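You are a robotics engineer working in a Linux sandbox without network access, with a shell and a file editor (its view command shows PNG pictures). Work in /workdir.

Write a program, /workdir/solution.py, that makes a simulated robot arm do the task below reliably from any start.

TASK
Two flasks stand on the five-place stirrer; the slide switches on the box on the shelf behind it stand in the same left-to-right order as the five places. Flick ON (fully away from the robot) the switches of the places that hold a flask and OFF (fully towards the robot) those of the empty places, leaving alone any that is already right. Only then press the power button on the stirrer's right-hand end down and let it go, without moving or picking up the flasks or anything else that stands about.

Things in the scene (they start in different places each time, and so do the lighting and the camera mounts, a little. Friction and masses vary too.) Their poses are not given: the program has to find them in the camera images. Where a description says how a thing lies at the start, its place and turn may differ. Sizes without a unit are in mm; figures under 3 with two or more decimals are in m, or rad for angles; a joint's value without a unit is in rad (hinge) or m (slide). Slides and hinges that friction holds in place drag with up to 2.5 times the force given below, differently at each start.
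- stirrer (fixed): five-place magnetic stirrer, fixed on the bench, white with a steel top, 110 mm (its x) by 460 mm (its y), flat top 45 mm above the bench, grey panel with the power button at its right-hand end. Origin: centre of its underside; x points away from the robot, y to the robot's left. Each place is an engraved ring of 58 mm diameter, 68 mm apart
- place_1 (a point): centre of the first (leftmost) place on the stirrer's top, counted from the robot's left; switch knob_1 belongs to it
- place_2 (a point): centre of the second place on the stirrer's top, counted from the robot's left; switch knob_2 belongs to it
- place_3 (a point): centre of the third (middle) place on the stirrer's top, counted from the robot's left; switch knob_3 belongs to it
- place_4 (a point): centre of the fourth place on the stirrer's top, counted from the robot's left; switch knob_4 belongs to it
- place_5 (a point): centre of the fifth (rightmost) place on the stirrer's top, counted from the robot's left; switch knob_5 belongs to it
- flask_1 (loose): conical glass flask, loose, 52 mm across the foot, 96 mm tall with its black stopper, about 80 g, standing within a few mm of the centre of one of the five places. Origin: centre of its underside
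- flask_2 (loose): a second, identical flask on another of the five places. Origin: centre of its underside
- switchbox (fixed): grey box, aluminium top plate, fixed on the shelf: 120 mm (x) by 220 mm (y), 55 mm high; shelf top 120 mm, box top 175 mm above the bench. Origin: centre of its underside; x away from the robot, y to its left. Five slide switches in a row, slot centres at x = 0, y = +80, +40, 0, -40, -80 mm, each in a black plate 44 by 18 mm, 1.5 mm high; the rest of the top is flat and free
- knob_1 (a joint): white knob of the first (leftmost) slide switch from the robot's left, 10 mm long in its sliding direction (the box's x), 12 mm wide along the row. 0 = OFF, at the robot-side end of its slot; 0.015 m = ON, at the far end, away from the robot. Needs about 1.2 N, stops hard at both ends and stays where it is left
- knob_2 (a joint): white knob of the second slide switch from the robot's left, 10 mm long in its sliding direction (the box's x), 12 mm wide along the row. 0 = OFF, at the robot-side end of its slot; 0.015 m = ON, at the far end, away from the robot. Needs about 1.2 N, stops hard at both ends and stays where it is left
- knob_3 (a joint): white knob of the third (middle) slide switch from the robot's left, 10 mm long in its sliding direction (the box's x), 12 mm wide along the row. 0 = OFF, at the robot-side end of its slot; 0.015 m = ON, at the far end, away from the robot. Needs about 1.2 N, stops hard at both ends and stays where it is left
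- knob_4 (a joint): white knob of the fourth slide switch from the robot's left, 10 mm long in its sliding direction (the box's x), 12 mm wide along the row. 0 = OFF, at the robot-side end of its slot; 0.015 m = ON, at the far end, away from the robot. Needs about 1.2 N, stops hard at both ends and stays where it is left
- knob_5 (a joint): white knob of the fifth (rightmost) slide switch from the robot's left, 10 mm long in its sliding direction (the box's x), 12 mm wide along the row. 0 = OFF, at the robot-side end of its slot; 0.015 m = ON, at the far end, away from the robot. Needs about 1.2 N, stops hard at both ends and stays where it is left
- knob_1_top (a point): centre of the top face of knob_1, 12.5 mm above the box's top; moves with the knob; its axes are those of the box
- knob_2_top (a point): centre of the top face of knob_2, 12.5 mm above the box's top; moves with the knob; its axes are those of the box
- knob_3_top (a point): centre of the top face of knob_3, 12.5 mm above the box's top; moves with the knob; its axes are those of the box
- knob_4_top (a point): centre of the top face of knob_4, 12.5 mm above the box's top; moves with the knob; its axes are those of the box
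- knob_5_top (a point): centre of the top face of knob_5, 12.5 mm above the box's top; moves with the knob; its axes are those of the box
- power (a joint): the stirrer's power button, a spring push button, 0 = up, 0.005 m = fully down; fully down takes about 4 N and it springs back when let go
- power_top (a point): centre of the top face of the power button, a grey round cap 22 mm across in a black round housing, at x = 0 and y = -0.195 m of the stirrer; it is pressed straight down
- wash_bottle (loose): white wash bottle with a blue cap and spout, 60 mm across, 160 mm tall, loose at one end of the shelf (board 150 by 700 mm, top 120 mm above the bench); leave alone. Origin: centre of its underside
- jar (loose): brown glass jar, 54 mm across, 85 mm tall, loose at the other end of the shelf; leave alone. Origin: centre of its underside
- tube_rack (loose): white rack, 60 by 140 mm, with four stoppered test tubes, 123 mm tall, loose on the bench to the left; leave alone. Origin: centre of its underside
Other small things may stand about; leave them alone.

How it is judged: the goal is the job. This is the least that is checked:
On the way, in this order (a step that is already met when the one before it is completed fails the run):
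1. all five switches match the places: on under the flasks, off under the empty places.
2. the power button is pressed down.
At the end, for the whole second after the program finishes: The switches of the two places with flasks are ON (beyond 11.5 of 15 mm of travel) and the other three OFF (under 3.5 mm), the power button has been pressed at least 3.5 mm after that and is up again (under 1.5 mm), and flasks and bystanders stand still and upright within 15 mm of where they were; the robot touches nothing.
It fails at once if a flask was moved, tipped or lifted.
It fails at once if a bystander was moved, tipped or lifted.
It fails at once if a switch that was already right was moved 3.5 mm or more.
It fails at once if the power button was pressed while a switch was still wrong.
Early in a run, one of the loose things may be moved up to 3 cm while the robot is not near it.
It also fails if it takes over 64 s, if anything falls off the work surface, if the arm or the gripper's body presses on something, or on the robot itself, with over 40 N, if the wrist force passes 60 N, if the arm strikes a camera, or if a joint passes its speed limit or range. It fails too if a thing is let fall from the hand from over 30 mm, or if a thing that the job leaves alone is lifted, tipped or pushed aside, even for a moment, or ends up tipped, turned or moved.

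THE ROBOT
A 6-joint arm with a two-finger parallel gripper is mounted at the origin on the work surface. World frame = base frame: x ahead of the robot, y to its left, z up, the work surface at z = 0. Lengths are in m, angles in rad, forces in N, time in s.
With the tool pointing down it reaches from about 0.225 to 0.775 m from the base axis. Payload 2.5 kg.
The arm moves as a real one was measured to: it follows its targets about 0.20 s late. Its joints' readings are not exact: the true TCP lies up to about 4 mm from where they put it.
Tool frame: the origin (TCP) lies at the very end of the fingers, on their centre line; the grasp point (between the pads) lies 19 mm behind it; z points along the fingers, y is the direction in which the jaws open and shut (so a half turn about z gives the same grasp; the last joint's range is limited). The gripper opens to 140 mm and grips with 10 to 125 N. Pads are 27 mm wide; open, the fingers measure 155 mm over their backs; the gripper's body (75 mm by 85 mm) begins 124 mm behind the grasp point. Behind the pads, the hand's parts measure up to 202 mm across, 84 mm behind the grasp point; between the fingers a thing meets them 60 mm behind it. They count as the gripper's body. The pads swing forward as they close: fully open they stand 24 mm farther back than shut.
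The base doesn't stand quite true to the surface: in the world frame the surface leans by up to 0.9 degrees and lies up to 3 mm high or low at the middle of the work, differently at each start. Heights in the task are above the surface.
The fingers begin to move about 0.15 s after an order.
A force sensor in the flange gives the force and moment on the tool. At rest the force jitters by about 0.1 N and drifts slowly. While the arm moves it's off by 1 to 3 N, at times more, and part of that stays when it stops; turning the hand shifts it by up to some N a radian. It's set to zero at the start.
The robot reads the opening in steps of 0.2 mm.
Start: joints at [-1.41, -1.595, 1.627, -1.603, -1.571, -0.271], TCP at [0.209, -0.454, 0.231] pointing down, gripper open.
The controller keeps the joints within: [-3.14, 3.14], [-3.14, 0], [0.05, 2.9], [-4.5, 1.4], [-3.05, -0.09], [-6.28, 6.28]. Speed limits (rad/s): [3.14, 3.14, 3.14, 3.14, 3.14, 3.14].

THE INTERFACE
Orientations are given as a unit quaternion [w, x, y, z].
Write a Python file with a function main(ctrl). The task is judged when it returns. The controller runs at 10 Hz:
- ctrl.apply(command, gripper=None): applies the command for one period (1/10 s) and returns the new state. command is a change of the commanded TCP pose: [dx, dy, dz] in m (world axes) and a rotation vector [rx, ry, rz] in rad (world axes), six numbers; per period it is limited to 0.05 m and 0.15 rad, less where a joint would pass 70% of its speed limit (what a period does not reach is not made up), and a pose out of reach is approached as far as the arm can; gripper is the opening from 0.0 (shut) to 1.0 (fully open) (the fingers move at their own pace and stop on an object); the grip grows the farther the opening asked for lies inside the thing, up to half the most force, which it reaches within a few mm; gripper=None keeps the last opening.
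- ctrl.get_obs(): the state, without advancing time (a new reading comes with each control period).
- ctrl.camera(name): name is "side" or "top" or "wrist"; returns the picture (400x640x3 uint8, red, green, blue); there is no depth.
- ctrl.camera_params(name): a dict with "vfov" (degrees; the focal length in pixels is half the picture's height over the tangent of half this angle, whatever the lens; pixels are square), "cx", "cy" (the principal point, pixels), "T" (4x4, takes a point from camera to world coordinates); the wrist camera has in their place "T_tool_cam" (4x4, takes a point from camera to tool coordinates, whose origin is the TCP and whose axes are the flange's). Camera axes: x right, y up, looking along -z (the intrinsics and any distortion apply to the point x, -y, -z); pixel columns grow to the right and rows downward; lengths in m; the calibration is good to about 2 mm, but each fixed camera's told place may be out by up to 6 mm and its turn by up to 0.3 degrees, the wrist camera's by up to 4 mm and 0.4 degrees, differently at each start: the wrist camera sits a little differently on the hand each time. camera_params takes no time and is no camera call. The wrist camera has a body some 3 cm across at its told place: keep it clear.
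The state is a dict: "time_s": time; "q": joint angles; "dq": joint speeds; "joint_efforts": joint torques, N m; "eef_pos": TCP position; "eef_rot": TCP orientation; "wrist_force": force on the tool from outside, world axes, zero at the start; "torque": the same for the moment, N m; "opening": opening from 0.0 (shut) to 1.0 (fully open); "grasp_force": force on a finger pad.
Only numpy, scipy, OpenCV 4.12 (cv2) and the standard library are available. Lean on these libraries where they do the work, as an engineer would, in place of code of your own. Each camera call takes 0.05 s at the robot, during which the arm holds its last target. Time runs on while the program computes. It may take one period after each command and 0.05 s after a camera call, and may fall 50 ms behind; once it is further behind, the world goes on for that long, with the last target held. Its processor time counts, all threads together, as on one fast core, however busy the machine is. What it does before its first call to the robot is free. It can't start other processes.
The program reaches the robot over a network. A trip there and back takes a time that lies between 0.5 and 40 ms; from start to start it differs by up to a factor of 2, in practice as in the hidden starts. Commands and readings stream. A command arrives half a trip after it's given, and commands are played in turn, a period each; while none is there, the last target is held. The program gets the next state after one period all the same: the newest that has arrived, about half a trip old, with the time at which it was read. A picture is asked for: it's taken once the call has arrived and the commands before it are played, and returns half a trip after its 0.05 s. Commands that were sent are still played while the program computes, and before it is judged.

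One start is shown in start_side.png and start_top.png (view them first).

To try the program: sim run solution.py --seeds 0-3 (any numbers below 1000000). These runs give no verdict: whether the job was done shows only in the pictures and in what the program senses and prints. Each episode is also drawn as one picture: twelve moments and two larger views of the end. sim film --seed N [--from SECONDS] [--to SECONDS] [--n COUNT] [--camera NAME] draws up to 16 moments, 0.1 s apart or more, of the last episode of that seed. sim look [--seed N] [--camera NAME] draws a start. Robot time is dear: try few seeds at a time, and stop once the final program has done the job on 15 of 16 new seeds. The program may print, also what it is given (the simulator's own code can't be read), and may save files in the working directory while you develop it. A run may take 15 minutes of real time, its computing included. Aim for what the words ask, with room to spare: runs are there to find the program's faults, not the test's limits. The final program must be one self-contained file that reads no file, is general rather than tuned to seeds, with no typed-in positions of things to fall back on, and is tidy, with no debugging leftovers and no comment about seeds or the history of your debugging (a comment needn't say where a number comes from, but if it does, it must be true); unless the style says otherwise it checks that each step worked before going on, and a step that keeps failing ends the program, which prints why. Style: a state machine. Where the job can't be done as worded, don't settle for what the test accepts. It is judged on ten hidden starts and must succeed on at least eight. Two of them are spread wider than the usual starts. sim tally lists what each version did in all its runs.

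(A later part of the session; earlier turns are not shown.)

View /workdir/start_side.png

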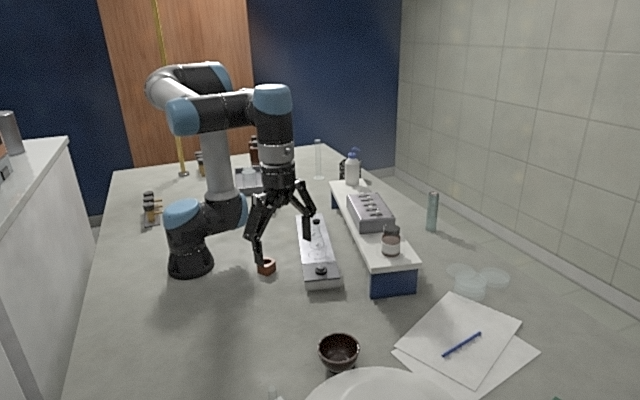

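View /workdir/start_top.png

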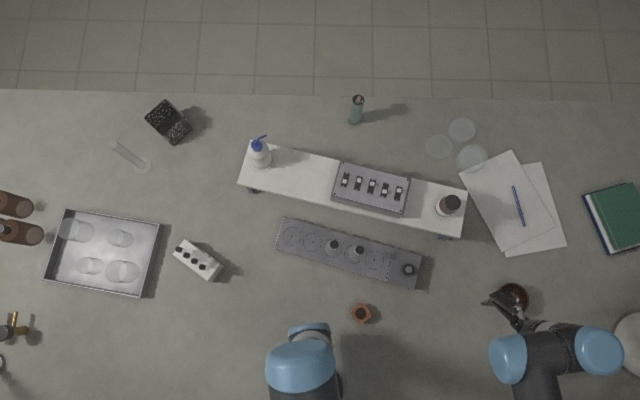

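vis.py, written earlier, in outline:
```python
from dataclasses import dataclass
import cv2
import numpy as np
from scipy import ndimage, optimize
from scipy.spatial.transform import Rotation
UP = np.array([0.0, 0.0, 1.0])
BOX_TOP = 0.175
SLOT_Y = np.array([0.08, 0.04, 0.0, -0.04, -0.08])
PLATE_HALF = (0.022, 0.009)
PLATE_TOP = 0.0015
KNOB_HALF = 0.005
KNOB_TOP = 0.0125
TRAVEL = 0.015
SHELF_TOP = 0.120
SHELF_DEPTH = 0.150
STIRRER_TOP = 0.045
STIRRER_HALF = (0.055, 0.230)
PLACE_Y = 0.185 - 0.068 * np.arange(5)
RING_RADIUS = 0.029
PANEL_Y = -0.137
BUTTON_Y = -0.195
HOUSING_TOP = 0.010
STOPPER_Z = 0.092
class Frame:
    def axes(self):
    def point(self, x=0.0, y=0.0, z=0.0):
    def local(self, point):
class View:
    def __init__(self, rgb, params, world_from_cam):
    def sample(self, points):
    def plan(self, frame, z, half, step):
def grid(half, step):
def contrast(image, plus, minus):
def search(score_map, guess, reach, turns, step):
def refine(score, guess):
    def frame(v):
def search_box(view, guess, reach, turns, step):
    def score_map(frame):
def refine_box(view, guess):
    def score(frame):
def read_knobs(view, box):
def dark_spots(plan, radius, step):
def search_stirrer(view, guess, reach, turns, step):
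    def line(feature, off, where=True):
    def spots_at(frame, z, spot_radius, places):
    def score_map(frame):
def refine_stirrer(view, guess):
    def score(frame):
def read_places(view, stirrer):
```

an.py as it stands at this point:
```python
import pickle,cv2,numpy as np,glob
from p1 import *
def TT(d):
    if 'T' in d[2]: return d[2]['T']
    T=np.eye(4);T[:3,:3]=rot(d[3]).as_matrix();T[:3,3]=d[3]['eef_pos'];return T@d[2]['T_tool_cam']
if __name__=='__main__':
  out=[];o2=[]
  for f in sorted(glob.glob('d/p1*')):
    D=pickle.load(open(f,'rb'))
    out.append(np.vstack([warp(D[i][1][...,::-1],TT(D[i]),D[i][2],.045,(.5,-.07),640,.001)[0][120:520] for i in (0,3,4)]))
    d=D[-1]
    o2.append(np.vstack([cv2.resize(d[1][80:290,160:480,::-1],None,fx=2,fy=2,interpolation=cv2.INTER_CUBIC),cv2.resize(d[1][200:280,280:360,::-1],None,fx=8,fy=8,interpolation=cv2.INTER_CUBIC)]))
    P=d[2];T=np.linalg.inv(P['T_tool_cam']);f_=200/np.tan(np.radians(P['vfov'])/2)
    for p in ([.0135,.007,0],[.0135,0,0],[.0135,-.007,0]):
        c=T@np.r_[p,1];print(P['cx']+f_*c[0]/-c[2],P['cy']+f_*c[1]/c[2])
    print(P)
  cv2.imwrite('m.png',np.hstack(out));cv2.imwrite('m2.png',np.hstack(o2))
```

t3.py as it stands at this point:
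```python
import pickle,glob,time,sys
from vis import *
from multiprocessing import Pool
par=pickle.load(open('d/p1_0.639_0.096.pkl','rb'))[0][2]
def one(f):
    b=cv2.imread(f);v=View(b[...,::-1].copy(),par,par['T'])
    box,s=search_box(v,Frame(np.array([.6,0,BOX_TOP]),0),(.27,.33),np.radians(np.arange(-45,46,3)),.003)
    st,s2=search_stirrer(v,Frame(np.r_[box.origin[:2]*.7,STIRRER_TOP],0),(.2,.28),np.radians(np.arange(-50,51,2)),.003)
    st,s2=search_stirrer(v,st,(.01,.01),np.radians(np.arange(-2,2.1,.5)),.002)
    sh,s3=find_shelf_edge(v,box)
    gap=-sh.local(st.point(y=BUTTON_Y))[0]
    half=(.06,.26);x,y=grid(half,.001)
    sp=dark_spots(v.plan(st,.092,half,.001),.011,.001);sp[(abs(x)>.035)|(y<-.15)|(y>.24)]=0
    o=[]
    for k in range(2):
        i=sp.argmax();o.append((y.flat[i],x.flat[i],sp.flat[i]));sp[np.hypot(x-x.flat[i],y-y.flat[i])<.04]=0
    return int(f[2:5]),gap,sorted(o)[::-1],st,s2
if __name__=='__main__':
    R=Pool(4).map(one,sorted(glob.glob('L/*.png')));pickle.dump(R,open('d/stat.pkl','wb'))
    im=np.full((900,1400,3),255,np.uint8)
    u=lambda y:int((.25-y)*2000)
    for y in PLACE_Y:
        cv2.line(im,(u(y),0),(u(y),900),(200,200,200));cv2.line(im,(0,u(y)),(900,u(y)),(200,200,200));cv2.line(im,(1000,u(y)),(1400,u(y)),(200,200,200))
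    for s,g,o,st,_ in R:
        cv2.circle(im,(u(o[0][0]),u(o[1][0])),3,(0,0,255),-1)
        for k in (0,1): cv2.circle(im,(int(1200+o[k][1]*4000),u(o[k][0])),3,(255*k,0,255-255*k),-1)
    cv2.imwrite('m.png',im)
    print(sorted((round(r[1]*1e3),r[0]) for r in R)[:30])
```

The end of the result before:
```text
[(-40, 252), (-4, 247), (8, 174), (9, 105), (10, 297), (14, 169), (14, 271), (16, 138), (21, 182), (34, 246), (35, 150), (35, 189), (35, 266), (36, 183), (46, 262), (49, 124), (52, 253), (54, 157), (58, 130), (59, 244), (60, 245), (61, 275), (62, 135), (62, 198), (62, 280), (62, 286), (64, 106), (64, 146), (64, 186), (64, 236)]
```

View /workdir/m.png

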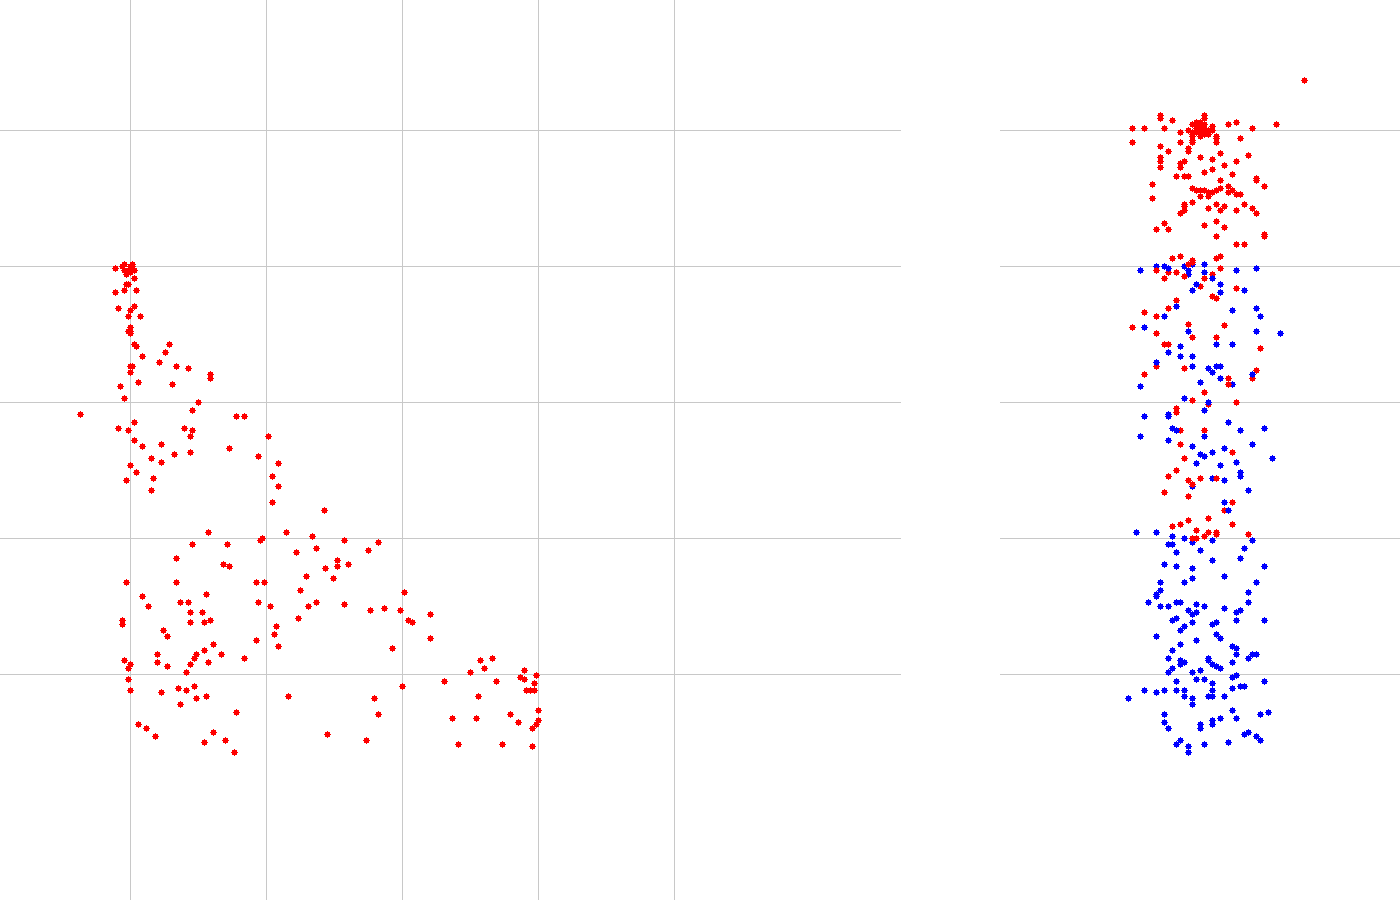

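```bash
cd /workdir; for s in $(seq 300 499); do f=$(sim look --seed $s --camera top | awk '{print $2}'); mv $f L/$s.png; done
sed -i 's/^    sh,s3=find_shelf_edge(v,box)/    st,_=refine_stirrer(v,st);sh,s3=find_shelf_edge(v,box)/' t3.py
OMP_NUM_THREADS=1 python3 t3.py; python3 -c "
import pickle,numpy as np
from vis import *
R=pickle.load(open('d/stat.pkl','rb'))
Y=np.array([[o[0] for o in r[2]] for r in R])*1e3
for k in (0,1):
  h,e=np.histogram(185-Y[:,k],np.arange(-22,320,4));print(k,' '.join(f'{int(a+2)}:{b}' for a,b in zip(e,h)))
print(np.histogram((185-Y+34)%68-34,np.arange(-34,35,4))[0])
print(np.histogram(Y[:,0]-Y[:,1],np.arange(50,320,4))[0])
"
```

View /workdir/m.png

```text
[(-60, 497), (-38, 252), (-29, 436), (-18, 304), (-12, 406), (-9, 383), (-5, 319), (-4, 247), (-1, 375), (2, 450), (5, 389), (6, 394), (8, 454), (9, 174), (9, 461), (11, 105), (11, 297), (13, 475), (14, 169), (15, 306), (16, 271), (16, 433), (17, 138), (23, 182), (26, 480), (28, 427), (29, 483), (32, 246), (32, 305), (33, 317)]
0 -20:0 -16:0 -12:0 -8:4 -4:26 0:52 4:27 8:12 12:10 16:14 20:13 24:13 28:7 32:15 36:12 40:15 44:6 48:4 52:7 56:7 60:2 64:10 68:3 72:5 76:6 80:6 84:3 88:7 92:4 96:6 100:4 104:2 108:7 112:4 116:2 120:5 124:3 128:3 132:3 136:8 140:4 144:1 148:2 152:1 156:2 160:1 164:4 168:2 172:3 176:6 180:5 184:1 188:3 192:3 196:5 200:10 204:7 208:2 212:0 216:0 220:0 224:0 228:0 232:0 236:0 240:0 244:0 248:0 252:0 256:0 260:0 264:0 268:0 272:0 276:0 280:0 284:0 288:0 292:0 296:0 300:0 304:0 308:0 312:0 316:0
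1 -20:0 -16:0 -12:0 -8:0 -4:0 0:0 4:0 8:0 12:0 16:0 20:0 24:0 28:0 32:0 36:0 40:0 44:0 48:0 52:0 56:0 60:0 64:1 68:8 72:8 76:6 80:8 84:2 88:5 92:5 96:4 100:2 104:5 108:7 112:6 116:5 120:4 124:4 128:3 132:1 136:6 140:4 144:3 148:3 152:10 156:4 160:5 164:6 168:5 172:4 176:5 180:5 184:3 188:4 192:5 196:2 200:2 204:8 208:10 212:4 216:7 220:7 224:4 228:6 232:10 236:14 240:11 244:11 248:7 252:6 256:8 260:7 264:10 268:9 272:13 276:14 280:12 284:14 288:5 292:10 296:14 300:8 304:7 308:4 312:0 316:0
[ 41  51  31  24  31  29  29  62 105  74  44  50  42  45  48  38  56]
[ 0  0  0  2  9 12 13 10 11 16 20 17 14 18 18 15 10 15  5  5  5  3  9  8
  8 10  7  7  6  7  8  5  3  2  6  3  1  1  8  2  8  1  4  1  7  2  1  8
  6  2  2  8  2  2  7  4  0  2  1  3  6  1  2  1  0  0  0]
```

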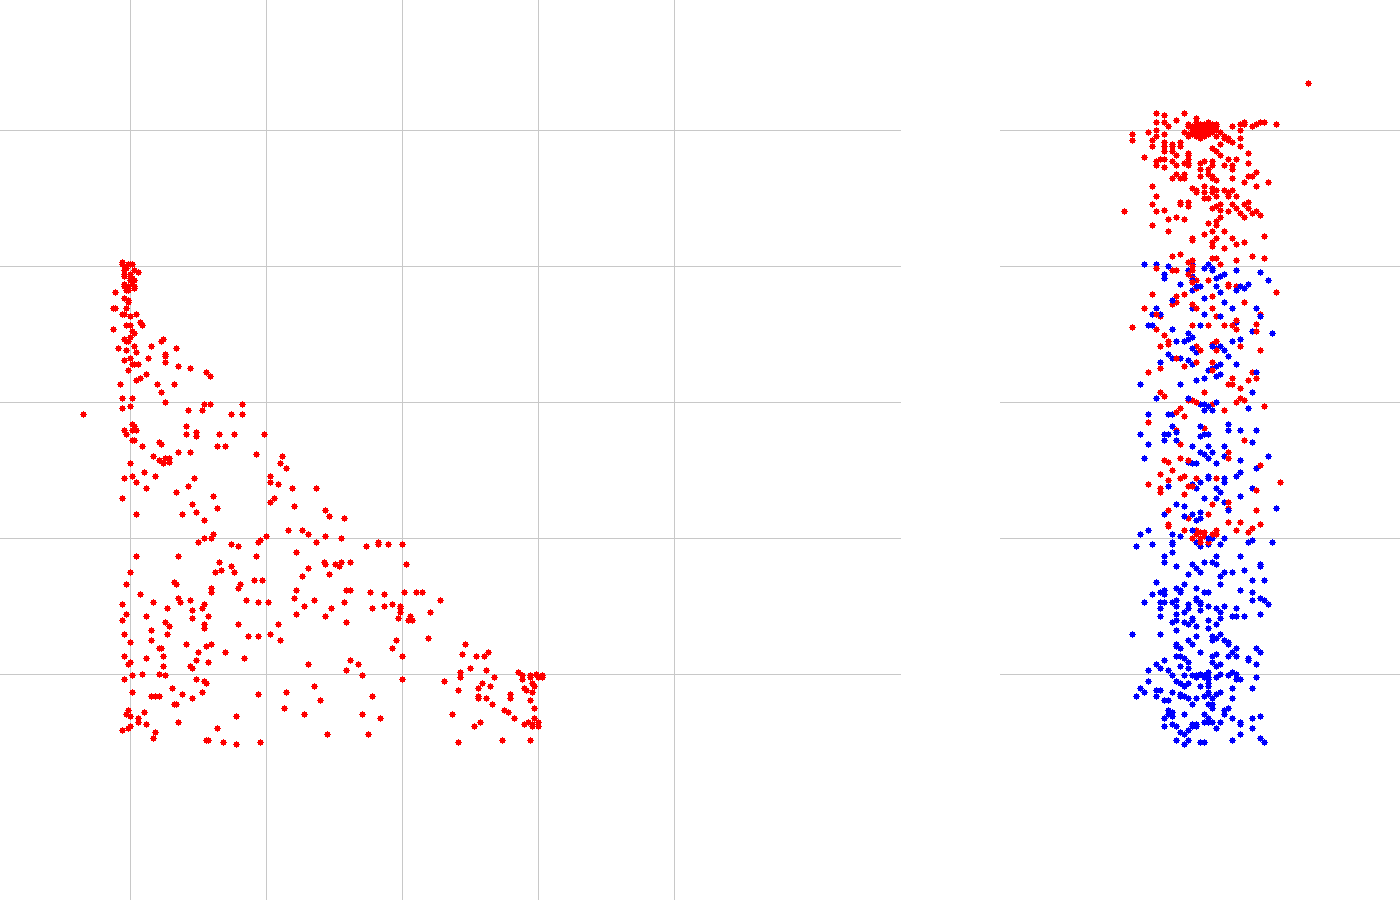

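```bash
cd /workdir; (cat vis.py; cat <<'E'
import pickle
Rot=Rotation
def down(yaw): return Rot.from_euler('z',yaw)*Rot.from_euler('x',np.pi)
def rot(o): return Rot.from_quat(o['eef_rot'],scalar_first=True)
def main(ctrl):
    np.set_printoptions(precision=4,suppress=True,linewidth=200)
    o=ctrl.get_obs(); S={'p':o['eef_pos'].copy(),'r':rot(o)}; D=[]
    def move(p,r,T,g=None):
        n=int(T*10); p0,r0=S['p'],S['r']; rv=(r*r0.inv()).as_rotvec(); s0=0
        for i in range(1,n+1):
            s=i/n; s=s*s*(3-2*s)
            ctrl.apply(np.r_[(s-s0)*(p-p0),(s-s0)*rv],g); s0=s
        S['p'],S['r']=np.array(p),r
        e=[]
        for i in range(6): o=ctrl.apply(np.zeros(6)); e.append(np.linalg.norm(o['eef_pos']-p)*1e3)
        print('settle',np.round(e,2))
    def snap(n):
        d=(n,ctrl.camera(n),ctrl.camera_params(n),ctrl.get_obs());D.append(d)
        if n!='wrist': return View(d[1],d[2],d[2]['T'])
        T=np.eye(4);T[:3,:3]=rot(d[3]).as_matrix();T[:3,3]=d[3]['eef_pos'];return View(d[1],d[2],T@d[2]['T_tool_cam'])
    def guard(u,step,lim,mx,ref):
        f0=ctrl.get_obs()['wrist_force'];L=[]
        def log(o): L.append('%.1f/%.2f/%.1f'%((S['p']-ref)@u*1e3,(o['eef_pos']-ref)@u*1e3,-(o['wrist_force']-f0)@u))
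        for i in range(int(mx/step)):
            o=ctrl.apply(np.r_[u*step,0,0,0]);S['p']=S['p']+u*step;log(o)
            if -(o['wrist_force']-f0)@u>lim:break
        L.append('|')
        for i in range(5): log(ctrl.apply(np.zeros(6)))
        print(' '.join(L))
    v=snap('top')
    box,s=search_box(v,Frame(np.array([.6,0,BOX_TOP]),0),(.27,.33),np.radians(np.arange(-45,46,3)),.003)
    st,s2=search_stirrer(v,Frame(np.r_[box.origin[:2]*.7,STIRRER_TOP],0),(.2,.28),np.radians(np.arange(-50,51,2)),.003)
    move(S['p']+[0,0,.08],S['r'],.7,0.)
    move(st.point(-.12,0,.2),down(st.yaw),2.5);v=snap('wrist')
    st,sc=search_stirrer(v,st,(.03,.15),np.radians(np.arange(-4,4.1,1)),.002);st,_=refine_stirrer(v,st)
    r=down(box.yaw)
    move(box.point(-.078,0,.035),r,1.5);v=snap('wrist')
    box,sc=search_box(v,box,(.02,.02),np.radians(np.arange(-4,4.1,1)),.001);box,_=refine_box(v,box);print(box,read_knobs(v,box))
    r=down(box.yaw);ex=box.axes[:,0]
    move(box.point(-.042,.02,.012),r,.8);snap('wrist')
    guard(-UP,.0007,4,.025,box.origin);snap('wrist')
    z=ctrl.get_obs()['eef_pos'][2]-box.origin[2]
    move(box.point(-.042,.02,z+.006),r,.3)
    move(box.point(-.035,.08,z+.006),r,.8)
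    guard(ex,.001,8,.04,box.origin);snap('wrist')
    move(box.point(-.02,.08,z+.006),r,.4);move(box.point(-.02,.08,z+.025),r,.4);move(box.point(.035,.04,z+.025),r,.8);move(box.point(.035,.04,z+.006),r,.4)
    guard(-ex,.001,8,.04,box.origin)
    move(box.point(.02,.04,z+.006),r,.4);move(box.point(.02,.04,z+.035),r,.4)
    move(box.point(-.078,0,.035),r,1);v=snap('wrist');print(read_knobs(v,box))
    r=down(st.yaw)
    move(st.point(-.078,BUTTON_Y,.17),r,1.5);snap('wrist')
    move(st.point(0,BUTTON_Y,.17),r,.8);snap('wrist')
    move(st.point(0,BUTTON_Y,.035),r,1.5);snap('wrist');snap('side')
    guard(-UP,.0007,8,.03,st.origin);snap('side');snap('wrist')
    move(st.point(0,BUTTON_Y,.1),r,1)
    print(st)
    pickle.dump(D,open(f'd/p2_{box.origin[0]:.3f}.pkl','wb'))
E
) > p2.py; sim run p2.py --seeds 3; sim run p2.py --seeds 5
```

```text
seed 3: ran (42.23 s, 1.12 s of it while the program computed)
  peaks (forces smoothed over 0.04 s; joint_speed as a share of its limit): {'wrist_N': 34.51, 'joint_speed': 0.24}
  printed:
    settle [9.51 3.79 1.45 0.55 0.17 0.06]
    settle [4.85 1.92 0.71 0.27 0.1  0.06]
    settle [9.45 3.78 1.43 0.53 0.2  0.08]
    Frame(origin=array([ 0.6893, -0.1255,  0.178 ]), yaw=np.float64(-0.3143469957515524)) (array([-0.0003,  0.0143,  0.0149, -0.    ,  0.0143]), array([0.9413, 0.9144, 1.0368, 0.9217, 1.2335], dtype=float32))
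    settle [4.89 1.96 0.75 0.3  0.14 0.07]
    -11.3/-11.98/0.1 -10.6/-11.80/0.1 -9.9/-11.29/0.2 -9.2/-10.68/0.2 -8.5/-10.02/0.3 -7.8/-9.34/0.7 -7.1/-8.69/0.3 -6.4/-7.93/0.5 -5.7/-7.24/0.3 -5.0/-6.55/0.1 -4.3/-5.81/-0.0 -3.6/-5.10/0.7 -2.9/-4.43/0.1 -2.2/-3.72/0.1 -1.5/-3.05/0.0 -0.8/-2.33/0.4 -0.1/-1.63/0.4 0.6/-0.97/0.0 1.3/-0.25/0.4 2.0/0.45/0.2 2.7/0.95/5.6 | 2.7/1.09/11.8 2.7/1.13/14.5 2.7/1.15/15.7 2.7/1.14/15.8 2.7/1.13/16.2
    settle [2.7  1.04 0.41 0.15 0.03 0.04]
    settle [5.85 2.26 0.87 0.32 0.12 0.04]
    -34.0/-35.01/-0.2 -33.0/-34.72/-0.1 -32.0/-34.03/0.1 -31.0/-33.16/0.4 -30.0/-32.17/0.1 -29.0/-31.18/0.2 -28.0/-30.20/0.3 -27.0/-29.20/-0.1 -26.0/-28.20/0.1 -25.0/-27.25/0.2 -24.0/-26.23/0.7 -23.0/-25.47/2.7 -22.0/-24.48/2.6 -21.0/-23.46/2.5 -20.0/-22.46/2.4 -19.0/-21.46/2.6 -18.0/-20.45/3.0 -17.0/-19.44/2.7 -16.0/-18.43/2.9 -15.0/-17.44/3.1 -14.0/-16.42/3.2 -13.0/-15.43/3.0 -12.0/-14.42/3.1 -11.0/-13.41/3.0 -10.0/-12.38/3.0 -9.0/-11.38/3.3 -8.0/-10.96/11.4 | -8.0/-10.68/18.8 -8.0/-10.54/23.3 -8.0/-10.44/24.5 -8.0/-10.43/25.6 -8.0/-10.41/25.6
    settle [3.17 1.32 0.49 0.17 0.06 0.04]
    settle [4.95 1.99 0.74 0.24 0.08 0.03]
    settle [6.51 2.56 0.96 0.33 0.15 0.07]
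    settle [4.99 2.02 0.71 0.25 0.13 0.06]
    -34.0/-34.97/0.3 -33.0/-34.69/0.1 -32.0/-33.98/-0.2 -31.0/-33.14/-0.3 -30.0/-32.15/-0.4 -29.0/-31.15/0.1 -28.0/-30.16/-0.1 -27.0/-29.17/0.1 -26.0/-28.20/0.2 -25.0/-27.18/0.5 -24.0/-26.19/0.0 -23.0/-25.17/2.6 -22.0/-24.45/3.0 -21.0/-23.45/2.9 -20.0/-22.44/2.8 -19.0/-21.41/3.0 -18.0/-20.43/2.7 -17.0/-19.43/2.5 -16.0/-18.41/2.7 -15.0/-17.40/2.8 -14.0/-16.38/2.8 -13.0/-15.40/2.8 -12.0/-14.39/2.6 -11.0/-13.38/2.7 -10.0/-12.37/2.8 -9.0/-11.37/2.7 -8.0/-10.42/5.9 -7.0/-10.16/13.0 | -7.0/-9.90/20.4 -7.0/-9.76/24.5 -7.0/-9.72/26.4 -7.0/-9.67/27.0 -7.0/-9.66/27.1
    settle [3.43 1.39 0.56 0.2  0.15 0.06]
    settle [7.59 3.   1.12 0.37 0.1  0.07]
    settle [7.08 2.83 1.11 0.38 0.12 0.03]
    (array([ 0.0149, -0.0005,  0.0148, -0.    ,  0.0143]), array([0.8797, 0.8589, 1.0559, 0.8396, 1.1412], dtype=float32))
    settle [11.64  4.58  1.72  0.59  0.19  0.05]
    settle [7.7  3.13 1.21 0.46 0.18 0.08]
    settle [4.28 1.7  0.62 0.25 0.09 0.04]
    -34.3/-34.99/0.1 -33.6/-34.75/0.5 -32.9/-34.30/0.4 -32.2/-33.67/0.3 -31.5/-33.00/0.4 -30.8/-32.32/-0.0 -30.1/-31.64/0.4 -29.4/-30.94/0.6 -28.7/-30.23/0.6 -28.0/-29.53/0.5 -27.3/-28.86/0.1 -26.6/-28.15/0.3 -25.9/-27.46/0.1 -25.2/-26.75/0.2 -24.5/-26.03/0.3 -23.8/-25.34/0.2 -23.1/-24.63/0.3 -22.4/-23.96/0.2 -21.7/-23.22/0.2 -21.0/-22.53/0.3 -20.3/-21.83/0.3 -19.6/-21.14/0.3 -18.9/-20.44/0.1 -18.2/-19.73/0.5 -17.5/-19.06/0.4 -16.8/-18.34/0.4 -16.1/-17.63/0.0 -15.4/-16.92/0.2 -14.7/-16.23/1.3 -14.0/-15.59/1.5 -13.3/-14.89/2.2 -12.6/-14.23/2.2 -11.9/-13.54/2.9 -11.2/-12.87/2.8 -10.5/-12.22/3.5 -9.8/-11.48/4.1 -9.1/-10.98/12.6 | -9.1/-10.69/22.6 -9.1/-10.58/28.7 -9.1/-10.52/30.7 -9.1/-10.48/31.4 -9.1/-10.45/31.9
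    settle [6.02 2.35 0.91 0.33 0.12 0.07]
    Frame(origin=array([ 0.4377, -0.1275,  0.0455]), yaw=np.float64(-0.38391808724161003))
seed 3 drawn, picture: /workdir/pics/film_5_3.png
1 run
seed 5: ran (41.62 s, 1.28 s of it while the program computed)
  peaks (forces smoothed over 0.04 s; joint_speed as a share of its limit): {'wrist_N': 36.65, 'joint_speed': 0.26}
  printed:
    settle [10.22  4.1   1.52  0.58  0.2   0.11]
    settle [6.98 2.78 1.04 0.4  0.14 0.07]
    settle [8.95 3.63 1.37 0.56 0.18 0.09]
    Frame(origin=array([0.6983, 0.0159, 0.1741]), yaw=np.float64(-0.16503785334082094)) (array([0.0002, 0.0143, 0.0142, 0.0006, 0.0144]), array([0.9894, 0.9033, 1.0687, 1.1616, 1.1106], dtype=float32))
    settle [5.45 2.22 0.84 0.33 0.12 0.08]
    -11.3/-11.97/-0.2 -10.6/-11.80/0.1 -9.9/-11.35/0.1 -9.2/-10.72/-0.3 -8.5/-10.09/-0.3 -7.8/-9.39/-0.3 -7.1/-8.67/-0.6 -6.4/-7.97/-0.4 -5.7/-7.30/-0.6 -5.0/-6.56/-0.6 -4.3/-5.89/-0.4 -3.6/-5.20/-0.1 -2.9/-4.49/-0.2 -2.2/-3.76/-0.1 -1.5/-3.08/4.6 | -1.5/-2.98/9.6 -1.5/-2.91/12.6 -1.5/-2.87/13.8 -1.5/-2.89/14.3 -1.5/-2.87/14.6
    settle [2.86 1.18 0.41 0.15 0.04 0.02]
    settle [6.26 2.51 0.92 0.33 0.09 0.04]
    -34.0/-35.01/0.3 -33.0/-34.74/0.3 -32.0/-34.09/0.1 -31.0/-33.23/0.3 -30.0/-32.27/0.4 -29.0/-31.27/0.9 -28.0/-30.30/0.4 -27.0/-29.31/0.6 -26.0/-28.53/3.5 -25.0/-27.56/3.6 -24.0/-26.59/3.6 -23.0/-25.57/3.4 -22.0/-24.57/3.6 -21.0/-23.54/3.4 -20.0/-22.56/3.1 -19.0/-21.52/3.5 -18.0/-20.57/3.4 -17.0/-19.53/3.1 -16.0/-18.53/3.1 -15.0/-17.52/3.6 -14.0/-16.55/3.4 -13.0/-15.55/3.2 -12.0/-14.53/3.4 -11.0/-14.14/11.8 | -11.0/-13.88/18.8 -11.0/-13.72/23.7 -11.0/-13.60/25.5 -11.0/-13.60/26.0 -11.0/-13.61/26.2
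    settle [2.53 1.05 0.38 0.14 0.05 0.03]
    settle [5.33 2.16 0.82 0.28 0.14 0.04]
    settle [7.01 2.82 1.03 0.39 0.17 0.09]
    settle [5.37 2.17 0.78 0.3  0.11 0.06]
    -34.0/-34.98/0.1 -33.0/-34.74/0.0 -32.0/-34.04/-0.1 -31.0/-33.18/-0.2 -30.0/-32.24/0.2 -29.0/-31.23/-0.3 -28.0/-30.25/-0.2 -27.0/-29.28/-0.3 -26.0/-28.25/-0.1 -25.0/-27.28/-0.1 -24.0/-26.23/-0.2 -23.0/-25.23/-0.4 -22.0/-24.27/-0.3 -21.0/-23.29/-0.3 -20.0/-22.28/-0.2 -19.0/-21.46/1.9 -18.0/-20.48/2.0 -17.0/-19.47/1.8 -16.0/-18.47/1.9 -15.0/-17.49/1.8 -14.0/-16.50/2.0 -13.0/-15.49/1.8 -12.0/-14.47/1.8 -11.0/-13.48/1.7 -10.0/-12.47/1.9 -9.0/-11.51/2.1 -8.0/-10.49/1.9 -7.0/-9.47/1.9 -6.0/-8.45/1.7 -5.0/-7.47/1.9 -4.0/-7.14/10.9 | -4.0/-6.89/18.0 -4.0/-6.72/22.6 -4.0/-6.64/24.5 -4.0/-6.63/25.2 -4.0/-6.64/25.5
    settle [4.53 1.87 0.72 0.26 0.12 0.08]
    settle [8.09 3.26 1.22 0.43 0.21 0.07]
    settle [7.63 3.07 1.2  0.45 0.15 0.06]
    (array([ 0.0148, -0.0001,  0.0142,  0.0004,  0.0148]), array([0.9813, 0.9003, 1.1121, 1.0368, 1.1574], dtype=float32))
    settle [10.01  4.    1.49  0.53  0.17  0.08]
    settle [8.24 3.38 1.31 0.53 0.19 0.07]
    settle [4.6  1.82 0.68 0.24 0.09 0.04]
    -34.3/-34.99/-0.1 -33.6/-34.85/-0.1 -32.9/-34.34/0.5 -32.2/-33.74/-0.1 -31.5/-33.06/-0.1 -30.8/-32.37/-0.1 -30.1/-31.68/0.1 -29.4/-30.99/-0.1 -28.7/-30.30/0.0 -28.0/-29.60/0.0 -27.3/-28.91/-0.1 -26.6/-28.18/-0.2 -25.9/-27.52/-0.0 -25.2/-26.77/-0.3 -24.5/-26.09/-0.0 -23.8/-25.38/-0.4 -23.1/-24.67/-0.2 -22.4/-24.01/0.2 -21.7/-23.31/0.0 -21.0/-22.56/0.1 -20.3/-21.90/-0.2 -19.6/-21.17/-0.0 -18.9/-20.50/-0.2 -18.2/-19.80/-0.3 -17.5/-19.08/-0.4 -16.8/-18.41/1.0 -16.1/-17.73/1.3 -15.4/-17.07/1.8 -14.7/-16.37/2.0 -14.0/-15.73/2.4 -13.3/-15.01/3.0 -12.6/-14.29/3.0 -11.9/-13.66/3.6 -11.2/-13.15/13.7 | -11.2/-12.96/23.8 -11.2/-12.79/30.2 -11.2/-12.72/32.1 -11.2/-12.71/33.0 -11.2/-12.67/33.4
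    settle [6.3  2.48 0.93 0.37 0.12 0.08]
    Frame(origin=array([0.4849, 0.0333, 0.0463]), yaw=np.float64(-0.08312916017214551))
seed 5 drawn, picture: /workdir/pics/film_6_5.png
1 run
```

```bash
cd /workdir; cat > t4.py <<'E'
import pickle,glob
from vis import *
from an import TT
np.set_printoptions(precision=4,suppress=True)
def find_tip(view, tool):
    # tool: 4x4
    dx,dy=grid((.008,.008),.0002)
    def v(x,y,z):
        p=np.stack(np.broadcast_arrays(dx[...,None]+x,dy[...,None]+y,z),-1)
        return view.sample(p@tool[:3,:3].T+tool[:3,3]).mean(-1)
    g=.0007;ys=np.linspace(-.006,.006,7);zs=np.linspace(-.025,-.004,7)
    s=v(.0135+g,ys,0.)-v(.0135-g,ys,0.)+sum(v(.0135,k*(.0075+g),zs)-v(.0135,k*(.0075-g),zs) for k in(-1,1))
    i=s.argmax();return dx.flat[i],dy.flat[i],s.flat[i]/3
rows=[]
for f in sorted(glob.glob('d/p[12]*')):
    D=pickle.load(open(f,'rb'));print(f)
    for i,d in enumerate(D):
        if d[0]=='wrist' and i>0 and d[3]['opening']<.1:
            T=TT(d);print(i,np.array(find_tip(View(d[1],d[2],T),T@np.linalg.inv(d[2]['T_tool_cam']))))
    if 'p2' in f:
        rows.append(np.vstack([np.hstack([D[i][1][...,::-1] for i in r]) for r in ((1,3,5),(7,9,11))]))
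cv2.imwrite('m.png',np.vstack(rows))
E
python3 t4.py
```

View /workdir/m.png

```text
d/p1_0.639_0.042.pkl
3 [-0.0024 -0.0028  0.453 ]
4 [-0.0024 -0.003   0.4919]
5 [-0.0024 -0.003   0.4197]
7 [-0.0024 -0.003   0.5147]
d/p1_0.639_0.096.pkl
3 [-0.0032  0.0008  0.4603]
4 [-0.0032  0.0006  0.4696]
5 [-0.0038  0.0008  0.2044]
7 [-0.0032  0.0038  0.5976]
d/p1_0.678_-0.138.pkl
3 [-0.0036  0.0006  0.4611]
4 [-0.0034  0.0006  0.3973]
5 [-0.0038  0.0006  0.3029]
7 [-0.0032  0.0006  0.4649]
d/p2_0.689.pkl
1 [-0.001  -0.0002  0.4481]
2 [-0.001  -0.0002  0.3806]
3 [-0.001   0.      0.2921]
4 [-0.0008 -0.0002  0.3266]
5 [-0.0024  0.0016  0.3796]
6 [-0.001  -0.0002  0.3502]
7 [-0.001  -0.0002  0.5329]
8 [-0.001  -0.0004  0.3503]
9 [-0.0076  0.0004  0.2499]
12 [0.006  0.0058 0.2319]
d/p2_0.698.pkl
1 [0.0026 0.001  0.3989]
2 [0.0028 0.001  0.3303]
3 [0.0026 0.0012 0.2667]
4 [0.003  0.0012 0.2497]
5 [0.0068 0.     0.416 ]
6 [0.0024 0.0012 0.213 ]
7 [0.0024 0.001  0.6015]
8 [0.0026 0.0012 0.3884]
9 [-0.0056  0.0012  0.2827]
12 [0.0074 0.0024 0.2928]
```

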